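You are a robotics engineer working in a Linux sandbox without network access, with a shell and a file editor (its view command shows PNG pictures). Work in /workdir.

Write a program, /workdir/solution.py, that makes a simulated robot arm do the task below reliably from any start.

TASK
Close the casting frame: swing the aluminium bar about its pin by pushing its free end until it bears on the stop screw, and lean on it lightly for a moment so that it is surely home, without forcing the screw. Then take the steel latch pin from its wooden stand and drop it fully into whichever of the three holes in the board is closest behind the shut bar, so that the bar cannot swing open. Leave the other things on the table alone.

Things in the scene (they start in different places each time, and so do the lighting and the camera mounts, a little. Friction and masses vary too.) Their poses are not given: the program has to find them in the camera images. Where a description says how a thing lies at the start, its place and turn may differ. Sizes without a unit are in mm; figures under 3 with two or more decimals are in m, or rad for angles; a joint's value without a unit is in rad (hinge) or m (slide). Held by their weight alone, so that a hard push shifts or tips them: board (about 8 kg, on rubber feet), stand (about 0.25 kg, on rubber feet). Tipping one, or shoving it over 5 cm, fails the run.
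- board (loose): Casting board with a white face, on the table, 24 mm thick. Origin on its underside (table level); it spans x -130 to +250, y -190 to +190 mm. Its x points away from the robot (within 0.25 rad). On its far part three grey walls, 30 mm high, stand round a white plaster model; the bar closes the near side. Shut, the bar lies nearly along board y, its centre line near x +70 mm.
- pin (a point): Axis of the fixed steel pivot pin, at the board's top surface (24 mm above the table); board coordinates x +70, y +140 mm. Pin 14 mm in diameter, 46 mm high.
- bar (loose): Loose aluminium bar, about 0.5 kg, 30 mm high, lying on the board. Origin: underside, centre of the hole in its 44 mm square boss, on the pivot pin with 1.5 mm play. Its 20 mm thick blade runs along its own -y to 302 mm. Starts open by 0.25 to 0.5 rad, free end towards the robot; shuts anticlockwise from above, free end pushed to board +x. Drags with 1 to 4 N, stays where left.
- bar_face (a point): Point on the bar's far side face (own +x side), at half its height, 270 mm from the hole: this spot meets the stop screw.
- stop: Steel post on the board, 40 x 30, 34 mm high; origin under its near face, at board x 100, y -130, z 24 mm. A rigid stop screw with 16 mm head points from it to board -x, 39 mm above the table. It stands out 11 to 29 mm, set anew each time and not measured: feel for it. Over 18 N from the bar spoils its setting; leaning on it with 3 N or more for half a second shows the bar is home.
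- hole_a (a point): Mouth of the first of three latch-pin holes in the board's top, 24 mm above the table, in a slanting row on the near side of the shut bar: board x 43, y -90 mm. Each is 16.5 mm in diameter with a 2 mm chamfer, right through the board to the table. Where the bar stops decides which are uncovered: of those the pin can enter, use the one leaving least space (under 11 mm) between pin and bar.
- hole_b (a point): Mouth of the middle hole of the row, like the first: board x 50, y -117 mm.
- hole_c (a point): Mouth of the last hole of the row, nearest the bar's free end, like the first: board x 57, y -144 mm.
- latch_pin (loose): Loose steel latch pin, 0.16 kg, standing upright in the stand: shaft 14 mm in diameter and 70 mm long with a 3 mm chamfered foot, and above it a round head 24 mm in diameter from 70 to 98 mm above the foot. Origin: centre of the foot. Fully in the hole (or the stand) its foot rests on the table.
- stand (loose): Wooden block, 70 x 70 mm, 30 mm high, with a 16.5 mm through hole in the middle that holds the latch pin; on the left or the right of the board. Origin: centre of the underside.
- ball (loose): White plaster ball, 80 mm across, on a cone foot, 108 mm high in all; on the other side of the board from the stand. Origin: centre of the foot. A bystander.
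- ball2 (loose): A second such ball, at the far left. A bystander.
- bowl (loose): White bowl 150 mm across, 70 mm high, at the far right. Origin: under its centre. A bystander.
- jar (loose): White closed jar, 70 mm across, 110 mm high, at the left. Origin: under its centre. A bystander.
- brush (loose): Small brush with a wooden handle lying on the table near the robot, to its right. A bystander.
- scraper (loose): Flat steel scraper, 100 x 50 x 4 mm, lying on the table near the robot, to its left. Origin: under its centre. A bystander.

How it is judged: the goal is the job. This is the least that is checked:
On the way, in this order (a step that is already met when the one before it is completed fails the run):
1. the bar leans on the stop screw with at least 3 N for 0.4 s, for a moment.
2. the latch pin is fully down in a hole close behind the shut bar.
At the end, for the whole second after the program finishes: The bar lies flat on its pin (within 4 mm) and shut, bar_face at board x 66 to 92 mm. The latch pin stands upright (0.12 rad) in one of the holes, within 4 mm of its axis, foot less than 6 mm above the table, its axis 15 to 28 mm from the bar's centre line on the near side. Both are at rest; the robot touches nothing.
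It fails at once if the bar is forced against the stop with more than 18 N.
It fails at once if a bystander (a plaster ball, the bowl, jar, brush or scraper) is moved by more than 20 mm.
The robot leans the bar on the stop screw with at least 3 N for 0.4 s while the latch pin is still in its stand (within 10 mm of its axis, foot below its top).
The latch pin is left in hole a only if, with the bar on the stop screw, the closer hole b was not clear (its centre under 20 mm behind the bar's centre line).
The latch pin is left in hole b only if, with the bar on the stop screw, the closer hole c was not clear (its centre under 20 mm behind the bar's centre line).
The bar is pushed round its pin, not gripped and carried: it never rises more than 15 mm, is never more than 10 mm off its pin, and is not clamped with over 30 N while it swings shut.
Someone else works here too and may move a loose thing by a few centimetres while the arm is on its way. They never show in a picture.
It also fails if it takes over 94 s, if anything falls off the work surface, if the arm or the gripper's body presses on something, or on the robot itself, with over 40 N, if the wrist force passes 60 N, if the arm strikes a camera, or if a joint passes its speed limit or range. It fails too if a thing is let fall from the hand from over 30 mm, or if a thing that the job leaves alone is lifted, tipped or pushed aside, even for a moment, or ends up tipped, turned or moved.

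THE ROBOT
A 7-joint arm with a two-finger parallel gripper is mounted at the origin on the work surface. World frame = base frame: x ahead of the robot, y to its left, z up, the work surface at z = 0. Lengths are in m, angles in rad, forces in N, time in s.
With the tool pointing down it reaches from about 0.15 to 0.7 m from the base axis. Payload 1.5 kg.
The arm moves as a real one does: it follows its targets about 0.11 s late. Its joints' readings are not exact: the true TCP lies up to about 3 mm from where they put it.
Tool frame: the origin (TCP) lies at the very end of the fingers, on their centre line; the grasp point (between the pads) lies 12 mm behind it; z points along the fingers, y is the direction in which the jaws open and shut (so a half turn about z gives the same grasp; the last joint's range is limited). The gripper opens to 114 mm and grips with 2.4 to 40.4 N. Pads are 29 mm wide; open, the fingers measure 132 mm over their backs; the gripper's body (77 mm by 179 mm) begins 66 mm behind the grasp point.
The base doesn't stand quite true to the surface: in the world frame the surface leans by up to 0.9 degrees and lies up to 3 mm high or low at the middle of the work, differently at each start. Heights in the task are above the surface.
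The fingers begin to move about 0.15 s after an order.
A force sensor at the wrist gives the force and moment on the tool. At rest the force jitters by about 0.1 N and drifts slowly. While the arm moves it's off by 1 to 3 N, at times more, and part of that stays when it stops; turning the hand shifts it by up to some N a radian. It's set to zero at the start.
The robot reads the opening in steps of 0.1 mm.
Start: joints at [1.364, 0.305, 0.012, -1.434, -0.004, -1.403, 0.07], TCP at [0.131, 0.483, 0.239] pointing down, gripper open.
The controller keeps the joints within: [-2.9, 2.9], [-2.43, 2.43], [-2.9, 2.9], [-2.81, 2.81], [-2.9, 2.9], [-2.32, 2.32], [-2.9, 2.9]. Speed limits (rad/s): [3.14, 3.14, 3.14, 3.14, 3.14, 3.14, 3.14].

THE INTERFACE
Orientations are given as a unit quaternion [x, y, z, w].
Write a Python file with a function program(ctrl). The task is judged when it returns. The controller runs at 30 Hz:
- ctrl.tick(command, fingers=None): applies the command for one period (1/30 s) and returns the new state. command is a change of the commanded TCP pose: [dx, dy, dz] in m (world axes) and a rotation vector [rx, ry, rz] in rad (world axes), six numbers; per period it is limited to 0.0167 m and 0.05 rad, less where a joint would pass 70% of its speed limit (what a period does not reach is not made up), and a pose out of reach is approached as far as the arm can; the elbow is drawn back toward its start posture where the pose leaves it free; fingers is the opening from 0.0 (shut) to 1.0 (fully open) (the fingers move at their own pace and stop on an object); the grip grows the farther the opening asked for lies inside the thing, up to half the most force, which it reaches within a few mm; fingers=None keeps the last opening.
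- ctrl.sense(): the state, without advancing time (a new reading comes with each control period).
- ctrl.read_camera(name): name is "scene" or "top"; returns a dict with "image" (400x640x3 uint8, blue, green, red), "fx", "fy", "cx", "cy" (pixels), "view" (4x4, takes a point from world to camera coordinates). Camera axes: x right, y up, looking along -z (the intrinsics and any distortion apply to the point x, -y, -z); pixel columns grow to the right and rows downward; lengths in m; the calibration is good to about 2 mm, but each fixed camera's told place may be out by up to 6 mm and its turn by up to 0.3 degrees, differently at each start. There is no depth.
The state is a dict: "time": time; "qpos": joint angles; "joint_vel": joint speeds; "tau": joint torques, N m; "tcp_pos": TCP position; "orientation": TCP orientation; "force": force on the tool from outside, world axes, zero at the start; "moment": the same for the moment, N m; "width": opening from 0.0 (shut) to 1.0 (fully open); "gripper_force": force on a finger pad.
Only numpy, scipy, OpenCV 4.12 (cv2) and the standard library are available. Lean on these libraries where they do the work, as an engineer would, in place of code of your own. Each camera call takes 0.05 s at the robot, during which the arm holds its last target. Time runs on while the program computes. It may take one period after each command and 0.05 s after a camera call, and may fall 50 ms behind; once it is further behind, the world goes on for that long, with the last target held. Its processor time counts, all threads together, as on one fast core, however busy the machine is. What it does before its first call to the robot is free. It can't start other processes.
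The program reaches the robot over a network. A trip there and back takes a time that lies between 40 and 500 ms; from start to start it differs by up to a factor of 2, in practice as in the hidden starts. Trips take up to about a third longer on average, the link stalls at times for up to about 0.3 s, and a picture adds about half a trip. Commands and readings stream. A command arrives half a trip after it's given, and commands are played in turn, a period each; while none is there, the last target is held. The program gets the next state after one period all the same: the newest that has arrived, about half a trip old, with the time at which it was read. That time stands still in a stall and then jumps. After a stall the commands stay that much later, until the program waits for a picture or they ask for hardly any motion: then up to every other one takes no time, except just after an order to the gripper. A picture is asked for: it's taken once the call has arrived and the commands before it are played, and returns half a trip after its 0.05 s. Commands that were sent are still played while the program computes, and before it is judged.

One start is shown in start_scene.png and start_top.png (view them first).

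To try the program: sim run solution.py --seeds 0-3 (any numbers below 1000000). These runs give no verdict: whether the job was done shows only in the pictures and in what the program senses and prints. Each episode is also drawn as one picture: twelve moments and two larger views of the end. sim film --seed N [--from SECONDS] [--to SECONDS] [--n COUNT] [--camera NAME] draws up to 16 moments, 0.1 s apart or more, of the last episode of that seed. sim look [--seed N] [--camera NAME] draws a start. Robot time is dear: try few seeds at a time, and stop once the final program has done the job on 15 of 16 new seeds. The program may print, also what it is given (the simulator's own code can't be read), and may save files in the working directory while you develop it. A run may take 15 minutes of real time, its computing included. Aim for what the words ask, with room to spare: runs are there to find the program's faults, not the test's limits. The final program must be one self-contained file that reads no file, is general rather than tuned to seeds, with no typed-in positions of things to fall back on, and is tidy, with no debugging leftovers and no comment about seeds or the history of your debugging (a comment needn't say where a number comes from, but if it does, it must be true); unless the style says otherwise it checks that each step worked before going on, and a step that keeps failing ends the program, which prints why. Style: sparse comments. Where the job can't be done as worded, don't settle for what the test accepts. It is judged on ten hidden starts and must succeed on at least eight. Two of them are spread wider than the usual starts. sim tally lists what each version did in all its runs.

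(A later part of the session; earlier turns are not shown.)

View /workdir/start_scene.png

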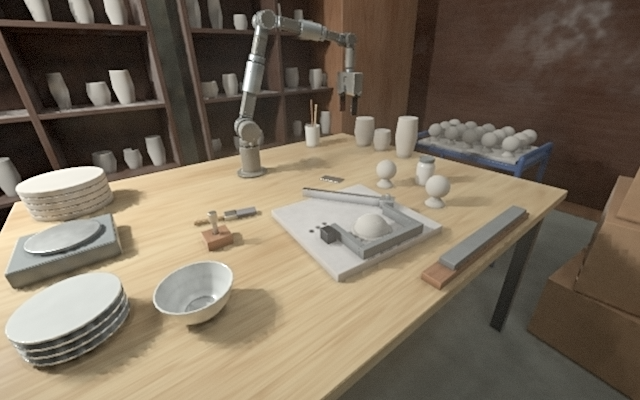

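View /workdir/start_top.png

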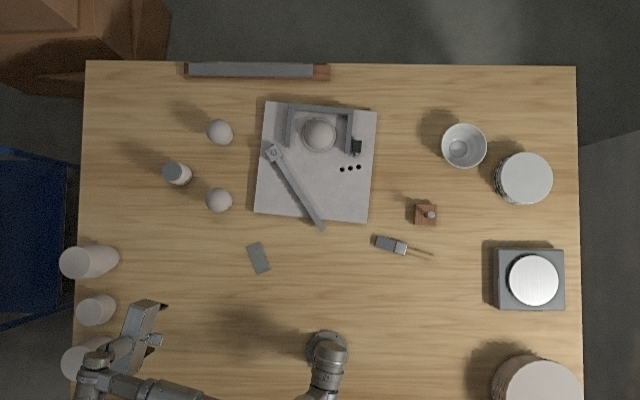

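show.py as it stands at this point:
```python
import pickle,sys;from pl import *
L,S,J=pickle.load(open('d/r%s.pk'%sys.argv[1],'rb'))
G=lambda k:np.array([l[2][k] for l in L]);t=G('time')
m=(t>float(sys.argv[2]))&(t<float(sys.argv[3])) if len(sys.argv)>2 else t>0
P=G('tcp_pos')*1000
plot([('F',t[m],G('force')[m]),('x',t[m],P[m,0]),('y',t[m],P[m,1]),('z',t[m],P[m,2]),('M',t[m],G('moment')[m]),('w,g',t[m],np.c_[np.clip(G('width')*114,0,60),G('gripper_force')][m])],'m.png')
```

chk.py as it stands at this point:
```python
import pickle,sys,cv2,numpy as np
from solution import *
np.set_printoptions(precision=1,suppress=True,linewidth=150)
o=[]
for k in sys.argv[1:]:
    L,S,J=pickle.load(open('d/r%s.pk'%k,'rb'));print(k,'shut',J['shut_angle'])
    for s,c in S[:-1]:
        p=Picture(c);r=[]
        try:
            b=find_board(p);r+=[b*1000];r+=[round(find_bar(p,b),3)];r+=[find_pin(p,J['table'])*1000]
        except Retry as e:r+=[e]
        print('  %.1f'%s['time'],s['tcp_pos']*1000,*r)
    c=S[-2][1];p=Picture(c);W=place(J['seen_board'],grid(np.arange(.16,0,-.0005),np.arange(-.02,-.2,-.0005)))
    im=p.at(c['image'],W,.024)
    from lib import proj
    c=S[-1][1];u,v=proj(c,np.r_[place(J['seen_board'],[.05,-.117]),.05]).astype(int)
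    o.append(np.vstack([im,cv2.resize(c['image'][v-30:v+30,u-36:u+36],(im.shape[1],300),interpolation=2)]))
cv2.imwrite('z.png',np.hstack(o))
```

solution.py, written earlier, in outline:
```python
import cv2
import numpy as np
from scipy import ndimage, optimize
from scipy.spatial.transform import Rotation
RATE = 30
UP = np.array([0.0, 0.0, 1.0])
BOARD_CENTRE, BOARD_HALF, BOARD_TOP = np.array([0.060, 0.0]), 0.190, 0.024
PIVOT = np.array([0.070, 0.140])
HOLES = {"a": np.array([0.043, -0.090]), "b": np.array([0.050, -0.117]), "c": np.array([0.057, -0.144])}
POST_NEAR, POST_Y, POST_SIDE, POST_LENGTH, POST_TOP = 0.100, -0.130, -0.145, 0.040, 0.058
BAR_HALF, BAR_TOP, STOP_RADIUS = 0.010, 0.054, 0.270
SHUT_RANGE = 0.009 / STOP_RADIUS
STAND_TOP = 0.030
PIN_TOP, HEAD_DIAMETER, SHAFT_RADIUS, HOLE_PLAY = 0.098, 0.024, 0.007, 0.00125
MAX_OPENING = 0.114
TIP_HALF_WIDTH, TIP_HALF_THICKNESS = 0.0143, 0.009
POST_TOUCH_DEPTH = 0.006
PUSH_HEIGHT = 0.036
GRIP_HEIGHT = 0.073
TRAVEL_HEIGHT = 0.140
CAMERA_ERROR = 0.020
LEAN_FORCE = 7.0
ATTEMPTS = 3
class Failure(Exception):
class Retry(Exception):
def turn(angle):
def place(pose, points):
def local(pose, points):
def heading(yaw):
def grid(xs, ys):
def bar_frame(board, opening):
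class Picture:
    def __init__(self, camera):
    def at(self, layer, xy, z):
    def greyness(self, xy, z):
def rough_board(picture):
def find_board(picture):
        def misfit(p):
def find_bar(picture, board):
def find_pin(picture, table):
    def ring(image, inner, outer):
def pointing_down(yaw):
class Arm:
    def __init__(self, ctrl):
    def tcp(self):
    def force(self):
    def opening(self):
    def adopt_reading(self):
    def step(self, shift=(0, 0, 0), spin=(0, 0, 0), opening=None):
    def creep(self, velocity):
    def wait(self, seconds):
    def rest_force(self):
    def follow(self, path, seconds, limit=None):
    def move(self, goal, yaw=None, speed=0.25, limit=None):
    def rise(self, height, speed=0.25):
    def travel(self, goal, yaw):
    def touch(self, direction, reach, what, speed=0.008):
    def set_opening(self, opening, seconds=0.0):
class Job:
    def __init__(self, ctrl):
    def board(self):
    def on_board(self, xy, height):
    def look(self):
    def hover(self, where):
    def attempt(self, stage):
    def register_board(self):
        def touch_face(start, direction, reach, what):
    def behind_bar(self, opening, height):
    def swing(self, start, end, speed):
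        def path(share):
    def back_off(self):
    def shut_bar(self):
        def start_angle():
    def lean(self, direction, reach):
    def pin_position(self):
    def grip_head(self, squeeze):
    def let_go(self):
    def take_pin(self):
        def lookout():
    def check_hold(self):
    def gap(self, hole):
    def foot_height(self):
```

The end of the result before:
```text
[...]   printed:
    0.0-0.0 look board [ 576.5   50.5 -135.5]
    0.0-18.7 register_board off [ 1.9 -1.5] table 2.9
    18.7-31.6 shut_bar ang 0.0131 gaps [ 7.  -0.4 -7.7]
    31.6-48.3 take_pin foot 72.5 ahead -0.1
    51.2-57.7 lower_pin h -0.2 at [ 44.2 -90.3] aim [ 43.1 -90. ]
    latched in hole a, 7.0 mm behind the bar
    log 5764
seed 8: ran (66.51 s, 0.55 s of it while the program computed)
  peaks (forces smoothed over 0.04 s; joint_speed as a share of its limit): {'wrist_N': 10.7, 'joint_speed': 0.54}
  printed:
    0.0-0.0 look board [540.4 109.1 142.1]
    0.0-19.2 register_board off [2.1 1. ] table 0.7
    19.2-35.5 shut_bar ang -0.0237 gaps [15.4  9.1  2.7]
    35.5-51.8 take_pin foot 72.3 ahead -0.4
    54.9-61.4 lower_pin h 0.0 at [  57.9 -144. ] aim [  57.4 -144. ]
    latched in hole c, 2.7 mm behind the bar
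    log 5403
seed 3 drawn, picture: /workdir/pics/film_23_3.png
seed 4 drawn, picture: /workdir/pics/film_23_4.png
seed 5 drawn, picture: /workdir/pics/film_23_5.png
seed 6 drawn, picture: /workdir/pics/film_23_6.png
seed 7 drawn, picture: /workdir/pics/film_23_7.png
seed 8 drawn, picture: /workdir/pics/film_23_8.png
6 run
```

View /workdir/pics/film_23_6.png

```bash
cd /workdir; python3 show.py 5272 34 62;  python3 chk.py 5672 5751 5907 5764 5403 5272 | grep -A12 -E "^5272"; python3 chk.py 5672 5751 5907 5764 5403 | awk '/shut/||(NR%10==8)||(NR%10==7)'; sim film --seed 6 --from 39 --to 51 --n 16
```

View /workdir/m.png

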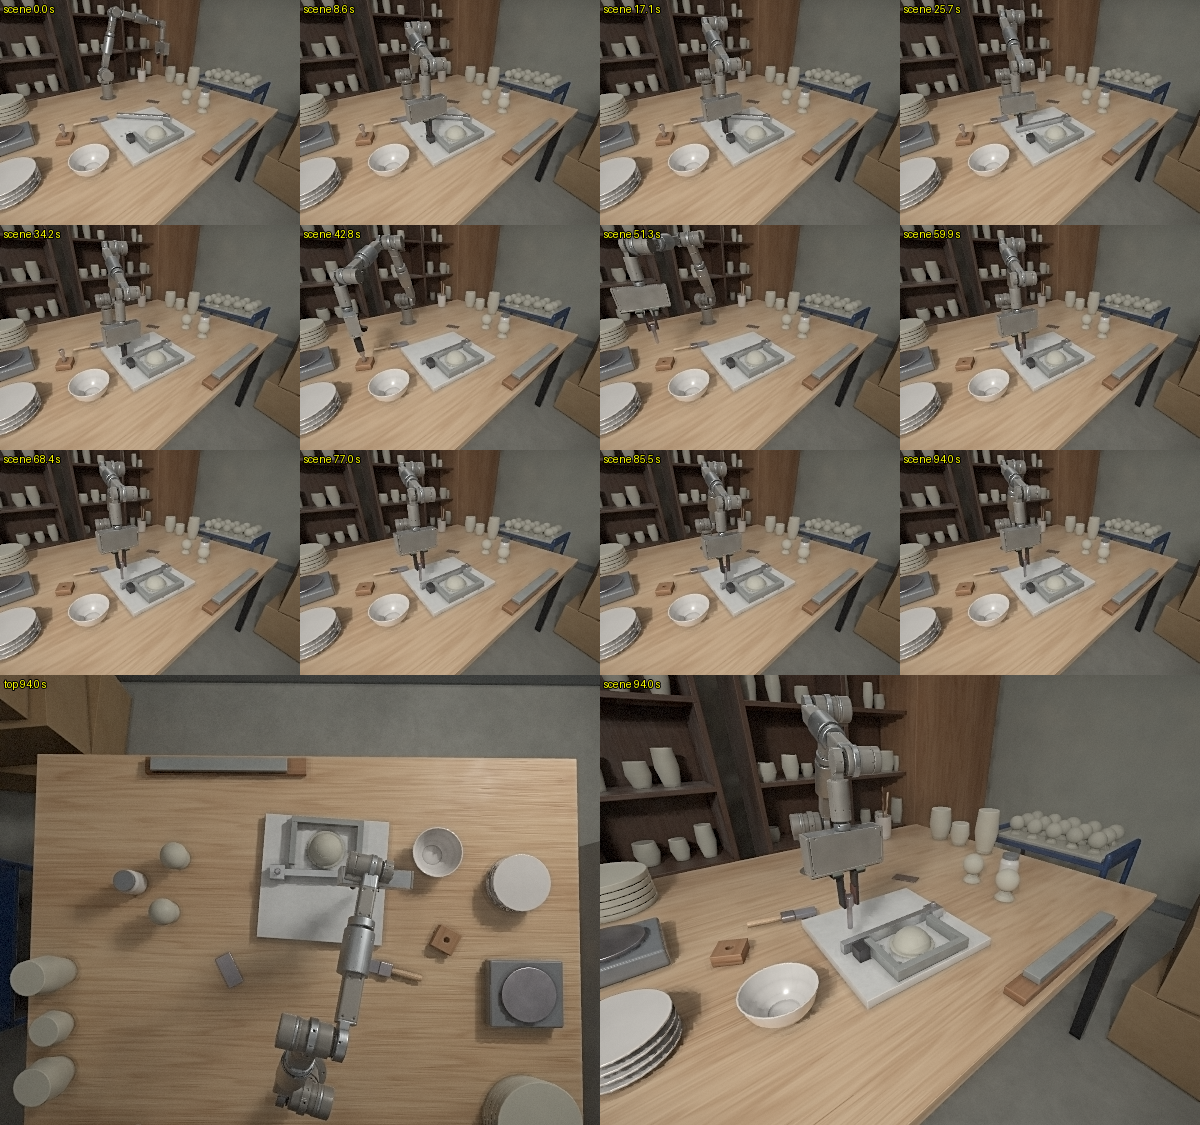

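```text
5272 shut -0.03103287599239161
  0.1 [126.8 482.7 236.4] [527.2 -53.7 -59.9] 0.728 [ 408.6 -433. ]
  6.2 [ 633.7 -190.2   98. ] [527.6 -53.7 -58.9] 0.732 [ 408.4 -433. ]
  19.5 [ 599.2 -190.9   90.6] [527.7 -53.8 -59. ] 0.728 [ 408.5 -433. ]
  21.1 [386.1 -71.2  91.7] [527.2 -53.8 -60.1] 0.728 [ 408.5 -433. ]
  25.6 [ 517.7 -173.1   38.3] [527.6 -53.7 -59.7] 0.184 [ 408.5 -432.9]
  35.1 [ 559.4 -182.5  140.5] [527.4 -53.8 -59.1] -0.044 [ 408.5 -433. ]
  37.7 [ 413.6 -492.7  141.3] [527.2 -53.7 -60.3] -0.04 [ 408.7 -433. ]
5672 shut 0.02699593087785366
  31.4 [ 593.2 -193.7  139.3] [567.3 -68.9  39.6] 0.012 [513.8 335.9]
  34.3 [515.7 394.8 141.4] [567.3 -68.8  40.1] 0.032 [513.7 335.8]
5751 shut -0.006631491330550749
  33.3 [ 585.6 -189.2  142.3] [ 575.1  -56.6 -213.5] -0.012 [ 462.6 -407.7]
  36.2 [ 471.1 -469.5  141.4] [ 575.5  -56.3 -214.4] -0.008 [ 462.4 -407.7]
5907 shut 0.030223357694870955
  31.9 [ 599.6 -152.6  136.6] [ 590.5  -20.2 -111.5] 0.028 [ 519.7 -413.1]
  34.3 [ 525.  -475.1  139.5] [ 590.5  -20.3 -112.8] 0.028 [ 519.  -413.1]
5764 shut 0.013120306585164696
  31.8 [585.5 -80.8 141.1] [ 576.7   50.2 -134.9] 0.024 [ 477.2 -370.7]
  34.1 [ 481.9 -430.1  143.3] [ 576.9   50.2 -134.2] 0.024 [ 477.8 -370.8]
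5403 shut -0.023709498979618594
  35.7 [594.9 -11.6 138.9] [540.4 109.  141.6] -0.032 [ 459.4 -324.4]
  38.1 [ 462.5 -383.5  140.2] [540.4 109.1 141.9] -0.032 [ 459.6 -324.7]
picture: /workdir/pics/part_0_6.png
```

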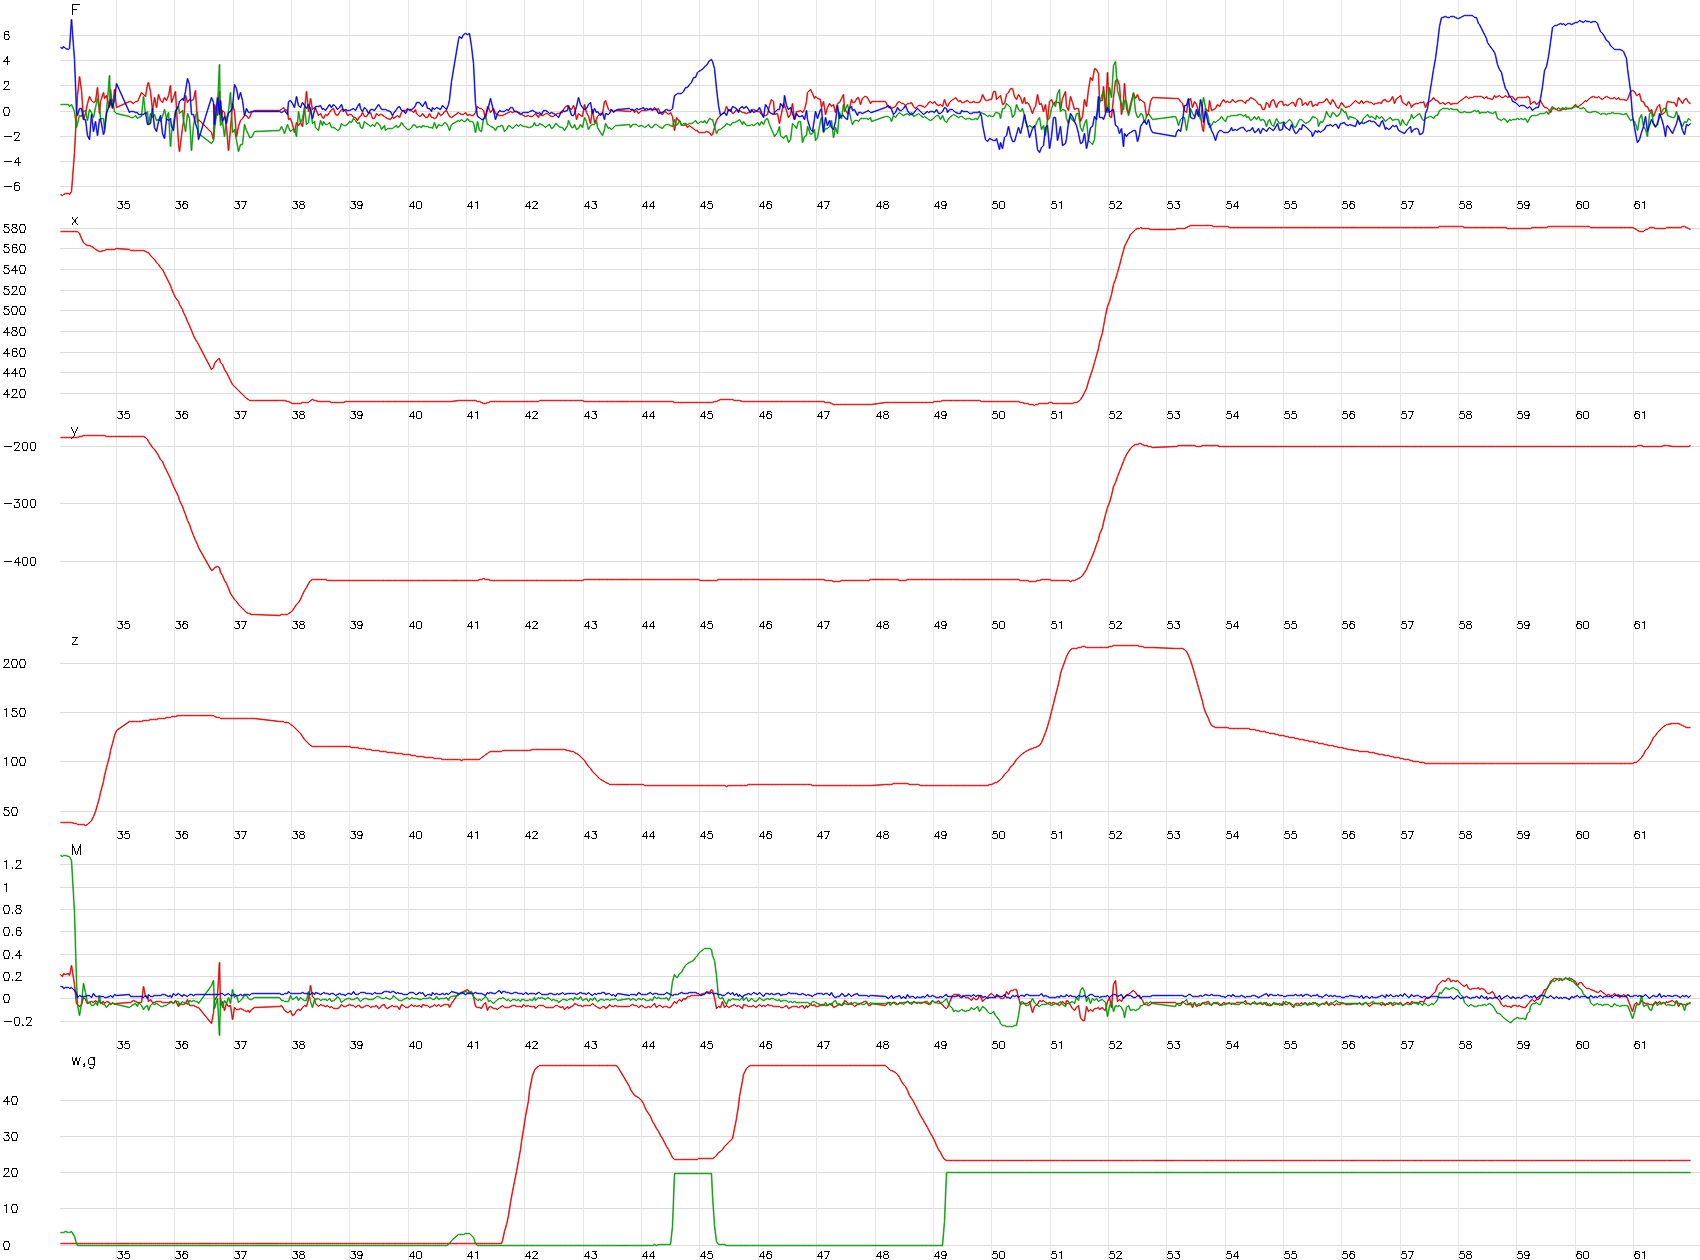

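View /workdir/pics/part_0_6.png

```bash
cd /workdir; cat > t4.py <<'E'
import pickle,sys,cv2,numpy as np
from solution import *
np.set_printoptions(precision=2,suppress=True,linewidth=150)
L,S,J=pickle.load(open('d/r5272.pk','rb'))
print(find_board(Picture(S[-1][1])),J['seen_board'])
for c,f,s in L:
    if 44.1<s['time']<45.5 or 48.9<s['time']<49.5: print('%.2f'%s['time'],s['tcp_pos']*1000,s['force'],s['moment'],round(s['width']*114,1),round(s['gripper_force'],1))
cv2.imwrite('z.png',np.vstack([np.hstack([cv2.resize(S[i][1]['image'][90:260,250:500],None,fx=3,fy=3,interpolation=2) for i in p]) for p in ((0,-3),(-2,-1))]))
a=cv2.imread('pics/film_23_6.png');cv2.imwrite('m.png',cv2.resize(a[800:1000,690:1000],None,fx=5,fy=5,interpolation=2))
E
python3 t4.py
```

View /workdir/z.png

View /workdir/m.png

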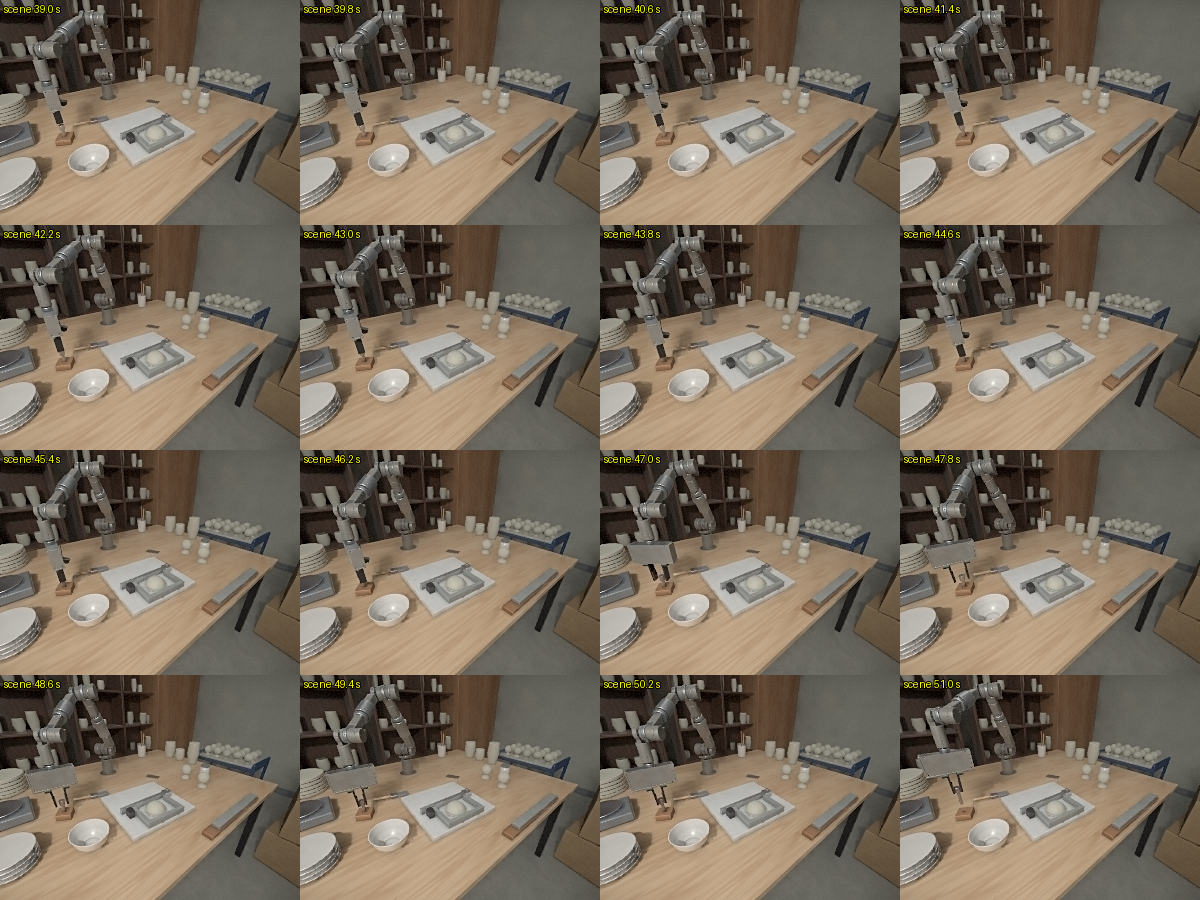

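```text
[ 0.53 -0.05 -0.06] [ 0.53 -0.05 -0.06]
44.12 [ 412.31 -431.74   76.47] [ 0.15 -1.05  0.1 ] [-0.07 -0.01  0.05] 36.6 0.0
44.15 [ 412.29 -431.75   76.44] [ 0.11 -1.31  0.18] [-0.08 -0.01  0.05] 35.7 0.0
44.19 [ 412.31 -431.77   76.43] [ 0.07 -1.33  0.14] [-0.06 -0.01  0.04] 34.3 0.0
44.23 [ 412.31 -431.75   76.41] [ 0.29 -1.06  0.1 ] [-0.05  0.02  0.05] 33.5 0.2
44.26 [ 412.21 -431.67   76.37] [ 0.1  -1.04  0.09] [-0.08 -0.    0.05] 32.4 0.0
44.29 [ 412.21 -431.73   76.38] [ 0.18 -1.19 -0.19] [-0.06  0.01  0.04] 31.4 0.1
44.33 [ 412.14 -431.65   76.37] [-0.21 -1.28 -0.08] [-0.06  0.01  0.04] 30.3 0.1
44.36 [ 412.02 -431.59   76.33] [-0.27 -1.37 -0.09] [-0.07  0.    0.04] 29.4 0.1
44.39 [ 412.   -431.54   76.31] [-0.02 -1.14  0.03] [-0.07  0.01  0.04] 28.4 0.1
44.42 [ 411.98 -431.51   76.26] [-0.14 -1.07  0.12] [-0.07  0.01  0.05] 27.4 0.1
44.46 [ 412.06 -431.59   76.25] [-0.23 -1.06  0.09] [-0.08 -0.01  0.05] 26.5 0.0
44.49 [ 412.05 -431.6    76.21] [-0.1  -1.14  0.09] [-0.08  0.02  0.03] 25.4 0.2
44.52 [ 411.81 -431.58   76.25] [-0.42 -1.2   0.21] [-0.06  0.16  0.03] 24.4 5.0
44.56 [ 411.35 -431.71   76.26] [-1.53 -0.7   1.25] [-0.03  0.21  0.04] 23.8 19.8
44.59 [ 411.35 -431.9    76.23] [-0.5  -1.11  1.28] [-0.04  0.19  0.04] 23.8 19.8
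44.62 [ 411.35 -431.88   76.24] [-0.68 -1.06  1.39] [-0.02  0.19  0.04] 23.8 19.8
44.65 [ 411.39 -431.8    76.23] [-0.77 -0.75  1.41] [-0.01  0.23  0.04] 23.8 19.8
44.69 [ 411.38 -431.89   76.26] [-1.07 -1.13  1.41] [-0.03  0.24  0.05] 23.8 19.8
44.73 [ 411.42 -431.86   76.22] [-1.13 -1.    1.58] [0.01 0.27 0.04] 23.8 19.8
44.76 [ 411.44 -431.92   76.25] [-1.1  -1.    1.84] [-0.01  0.3   0.05] 23.8 19.8
44.79 [ 411.46 -431.9    76.2 ] [-1.26 -1.06  1.88] [0.02 0.32 0.05] 23.8 19.8
44.83 [ 411.46 -431.93   76.23] [-1.18 -0.97  2.07] [0.02 0.33 0.05] 23.8 19.8
44.85 [ 411.46 -431.92   76.21] [-1.27 -0.98  2.29] [0.03 0.33 0.05] 23.8 19.8
44.89 [ 411.49 -431.93   76.2 ] [-1.39 -0.89  2.65] [0.03 0.34 0.05] 23.8 19.8
44.92 [ 411.47 -431.93   76.18] [-1.54 -0.76  2.66] [0.02 0.37 0.05] 23.8 19.8
44.96 [ 411.51 -431.96   76.18] [-1.53 -1.02  3.05] [0.03 0.39 0.04] 23.8 19.8
44.98 [ 411.53 -431.95   76.18] [-1.72 -0.97  3.1 ] [0.03 0.41 0.04] 23.9 19.8
45.02 [ 411.51 -432.02   76.21] [-1.66 -0.86  3.2 ] [0.04 0.42 0.03] 23.9 19.9
45.06 [ 411.55 -431.98   76.18] [-1.69 -0.87  3.36] [0.05 0.44 0.04] 23.9 19.9
45.08 [ 411.55 -432.02   76.18] [-1.7  -0.74  3.52] [0.04 0.45 0.04] 23.9 19.9
45.12 [ 411.56 -432.1    76.19] [-1.65 -0.96  3.63] [0.06 0.45 0.06] 23.9 19.9
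45.16 [ 411.54 -432.12   76.14] [-1.66 -0.56  4.05] [0.05 0.45 0.04] 23.9 19.9
45.19 [ 411.55 -432.16   76.15] [-1.9  -0.64  4.12] [0.08 0.44 0.06] 23.9 19.9
45.22 [ 411.6  -432.22   76.16] [-1.86 -0.7   3.94] [0.07 0.39 0.05] 23.9 13.6
45.25 [ 411.98 -432.33   76.12] [-1.28 -1.25  3.39] [0.01 0.34 0.04] 24.4 5.4
45.29 [ 412.56 -432.25   76.09] [-0.74 -1.74  1.83] [-0.08  0.21  0.05] 25.0 0.8
45.33 [ 413.34 -431.84   75.8 ] [-0.49 -1.49  0.44] [-0.07  0.01  0.04] 25.6 0.2
45.36 [ 413.74 -431.4    75.6 ] [-0.36 -1.42 -0.32] [-0.08  0.01  0.04] 26.0 0.1
45.39 [ 413.83 -430.97   75.59] [-0.21 -1.29 -0.16] [-0.02  0.01  0.03] 26.6 0.0
45.42 [ 414.07 -430.94   75.53] [-0.08 -1.26 -0.13] [-0.08 -0.02  0.02] 27.2 0.0
45.45 [ 414.21 -430.91   75.51] [ 0.34 -0.95 -0.33] [-0.06 -0.05  0.05] 27.8 0.0
45.49 [ 414.17 -430.87   75.53] [ 0.03 -1.05  0.14] [-0.08 -0.    0.06] 28.5 0.0
48.92 [ 411.53 -431.77   76.24] [ 0.65 -0.67 -0.08] [-0.05 -0.04  0.02] 32.0 0.0
48.95 [ 411.55 -431.77   76.23] [ 0.75 -0.71 -0.04] [-0.04 -0.05  0.02] 30.9 0.0
48.98 [ 411.62 -431.71   76.19] [ 0.63 -0.63 -0.01] [-0.02 -0.02  0.03] 30.0 0.0
49.02 [ 411.7  -431.64   76.15] [ 0.74 -0.48 -0.08] [-0.03 -0.03  0.02] 29.0 0.0
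49.06 [ 411.91 -431.46   76.12] [ 0.51 -0.32  0.11] [-0.03 -0.04  0.01] 27.7 0.0
49.09 [ 412.17 -431.31   76.18] [ 0.48 -0.37 -0.17] [-0.02 -0.05  0.01] 26.6 0.0
49.12 [ 412.48 -431.07   76.11] [ 0.56 -0.69 -0.22] [-0.04 -0.03  0.02] 25.7 0.0
49.16 [ 412.85 -430.73   76.15] [ 0.4  -0.32 -0.04] [-0.05 -0.03  0.01] 24.7 0.0
49.19 [ 413.31 -430.48   76.11] [ 0.93 -0.71  0.26] [-0.08 -0.02  0.03] 23.8 6.5
49.23 [ 413.34 -430.44   76.12] [ 0.48 -0.91  0.24] [-0.08  0.    0.03] 23.5 20.2
49.25 [ 413.3  -430.41   76.12] [ 0.34 -0.74 -0.08] [-0.08 -0.03  0.02] 23.5 20.2
49.28 [ 413.25 -430.44   76.16] [ 0.72 -0.5   0.11] [-0.03 -0.06  0.02] 23.5 20.2
49.33 [ 413.04 -430.51   76.15] [ 0.95 -0.36  0.11] [ 0.03 -0.08  0.02] 23.5 20.2
49.35 [ 412.96 -430.55   76.1 ] [ 0.96 -0.3   0.05] [ 0.04 -0.11  0.02] 23.5 20.2
49.38 [ 412.91 -430.63   76.13] [ 1.05 -0.32 -0.1 ] [ 0.03 -0.1   0.02] 23.5 20.2
49.42 [ 412.79 -430.73   76.14] [ 0.73 -0.48 -0.21] [ 0.04 -0.12  0.03] 23.5 20.2
49.46 [ 412.77 -430.75   76.13] [ 0.88 -0.41 -0.18] [ 0.03 -0.1   0.01] 23.5 20.2
49.48 [ 412.74 -430.79   76.15] [ 0.69 -0.45  0.08] [ 0.02 -0.09  0.01] 23.5 20.2
```

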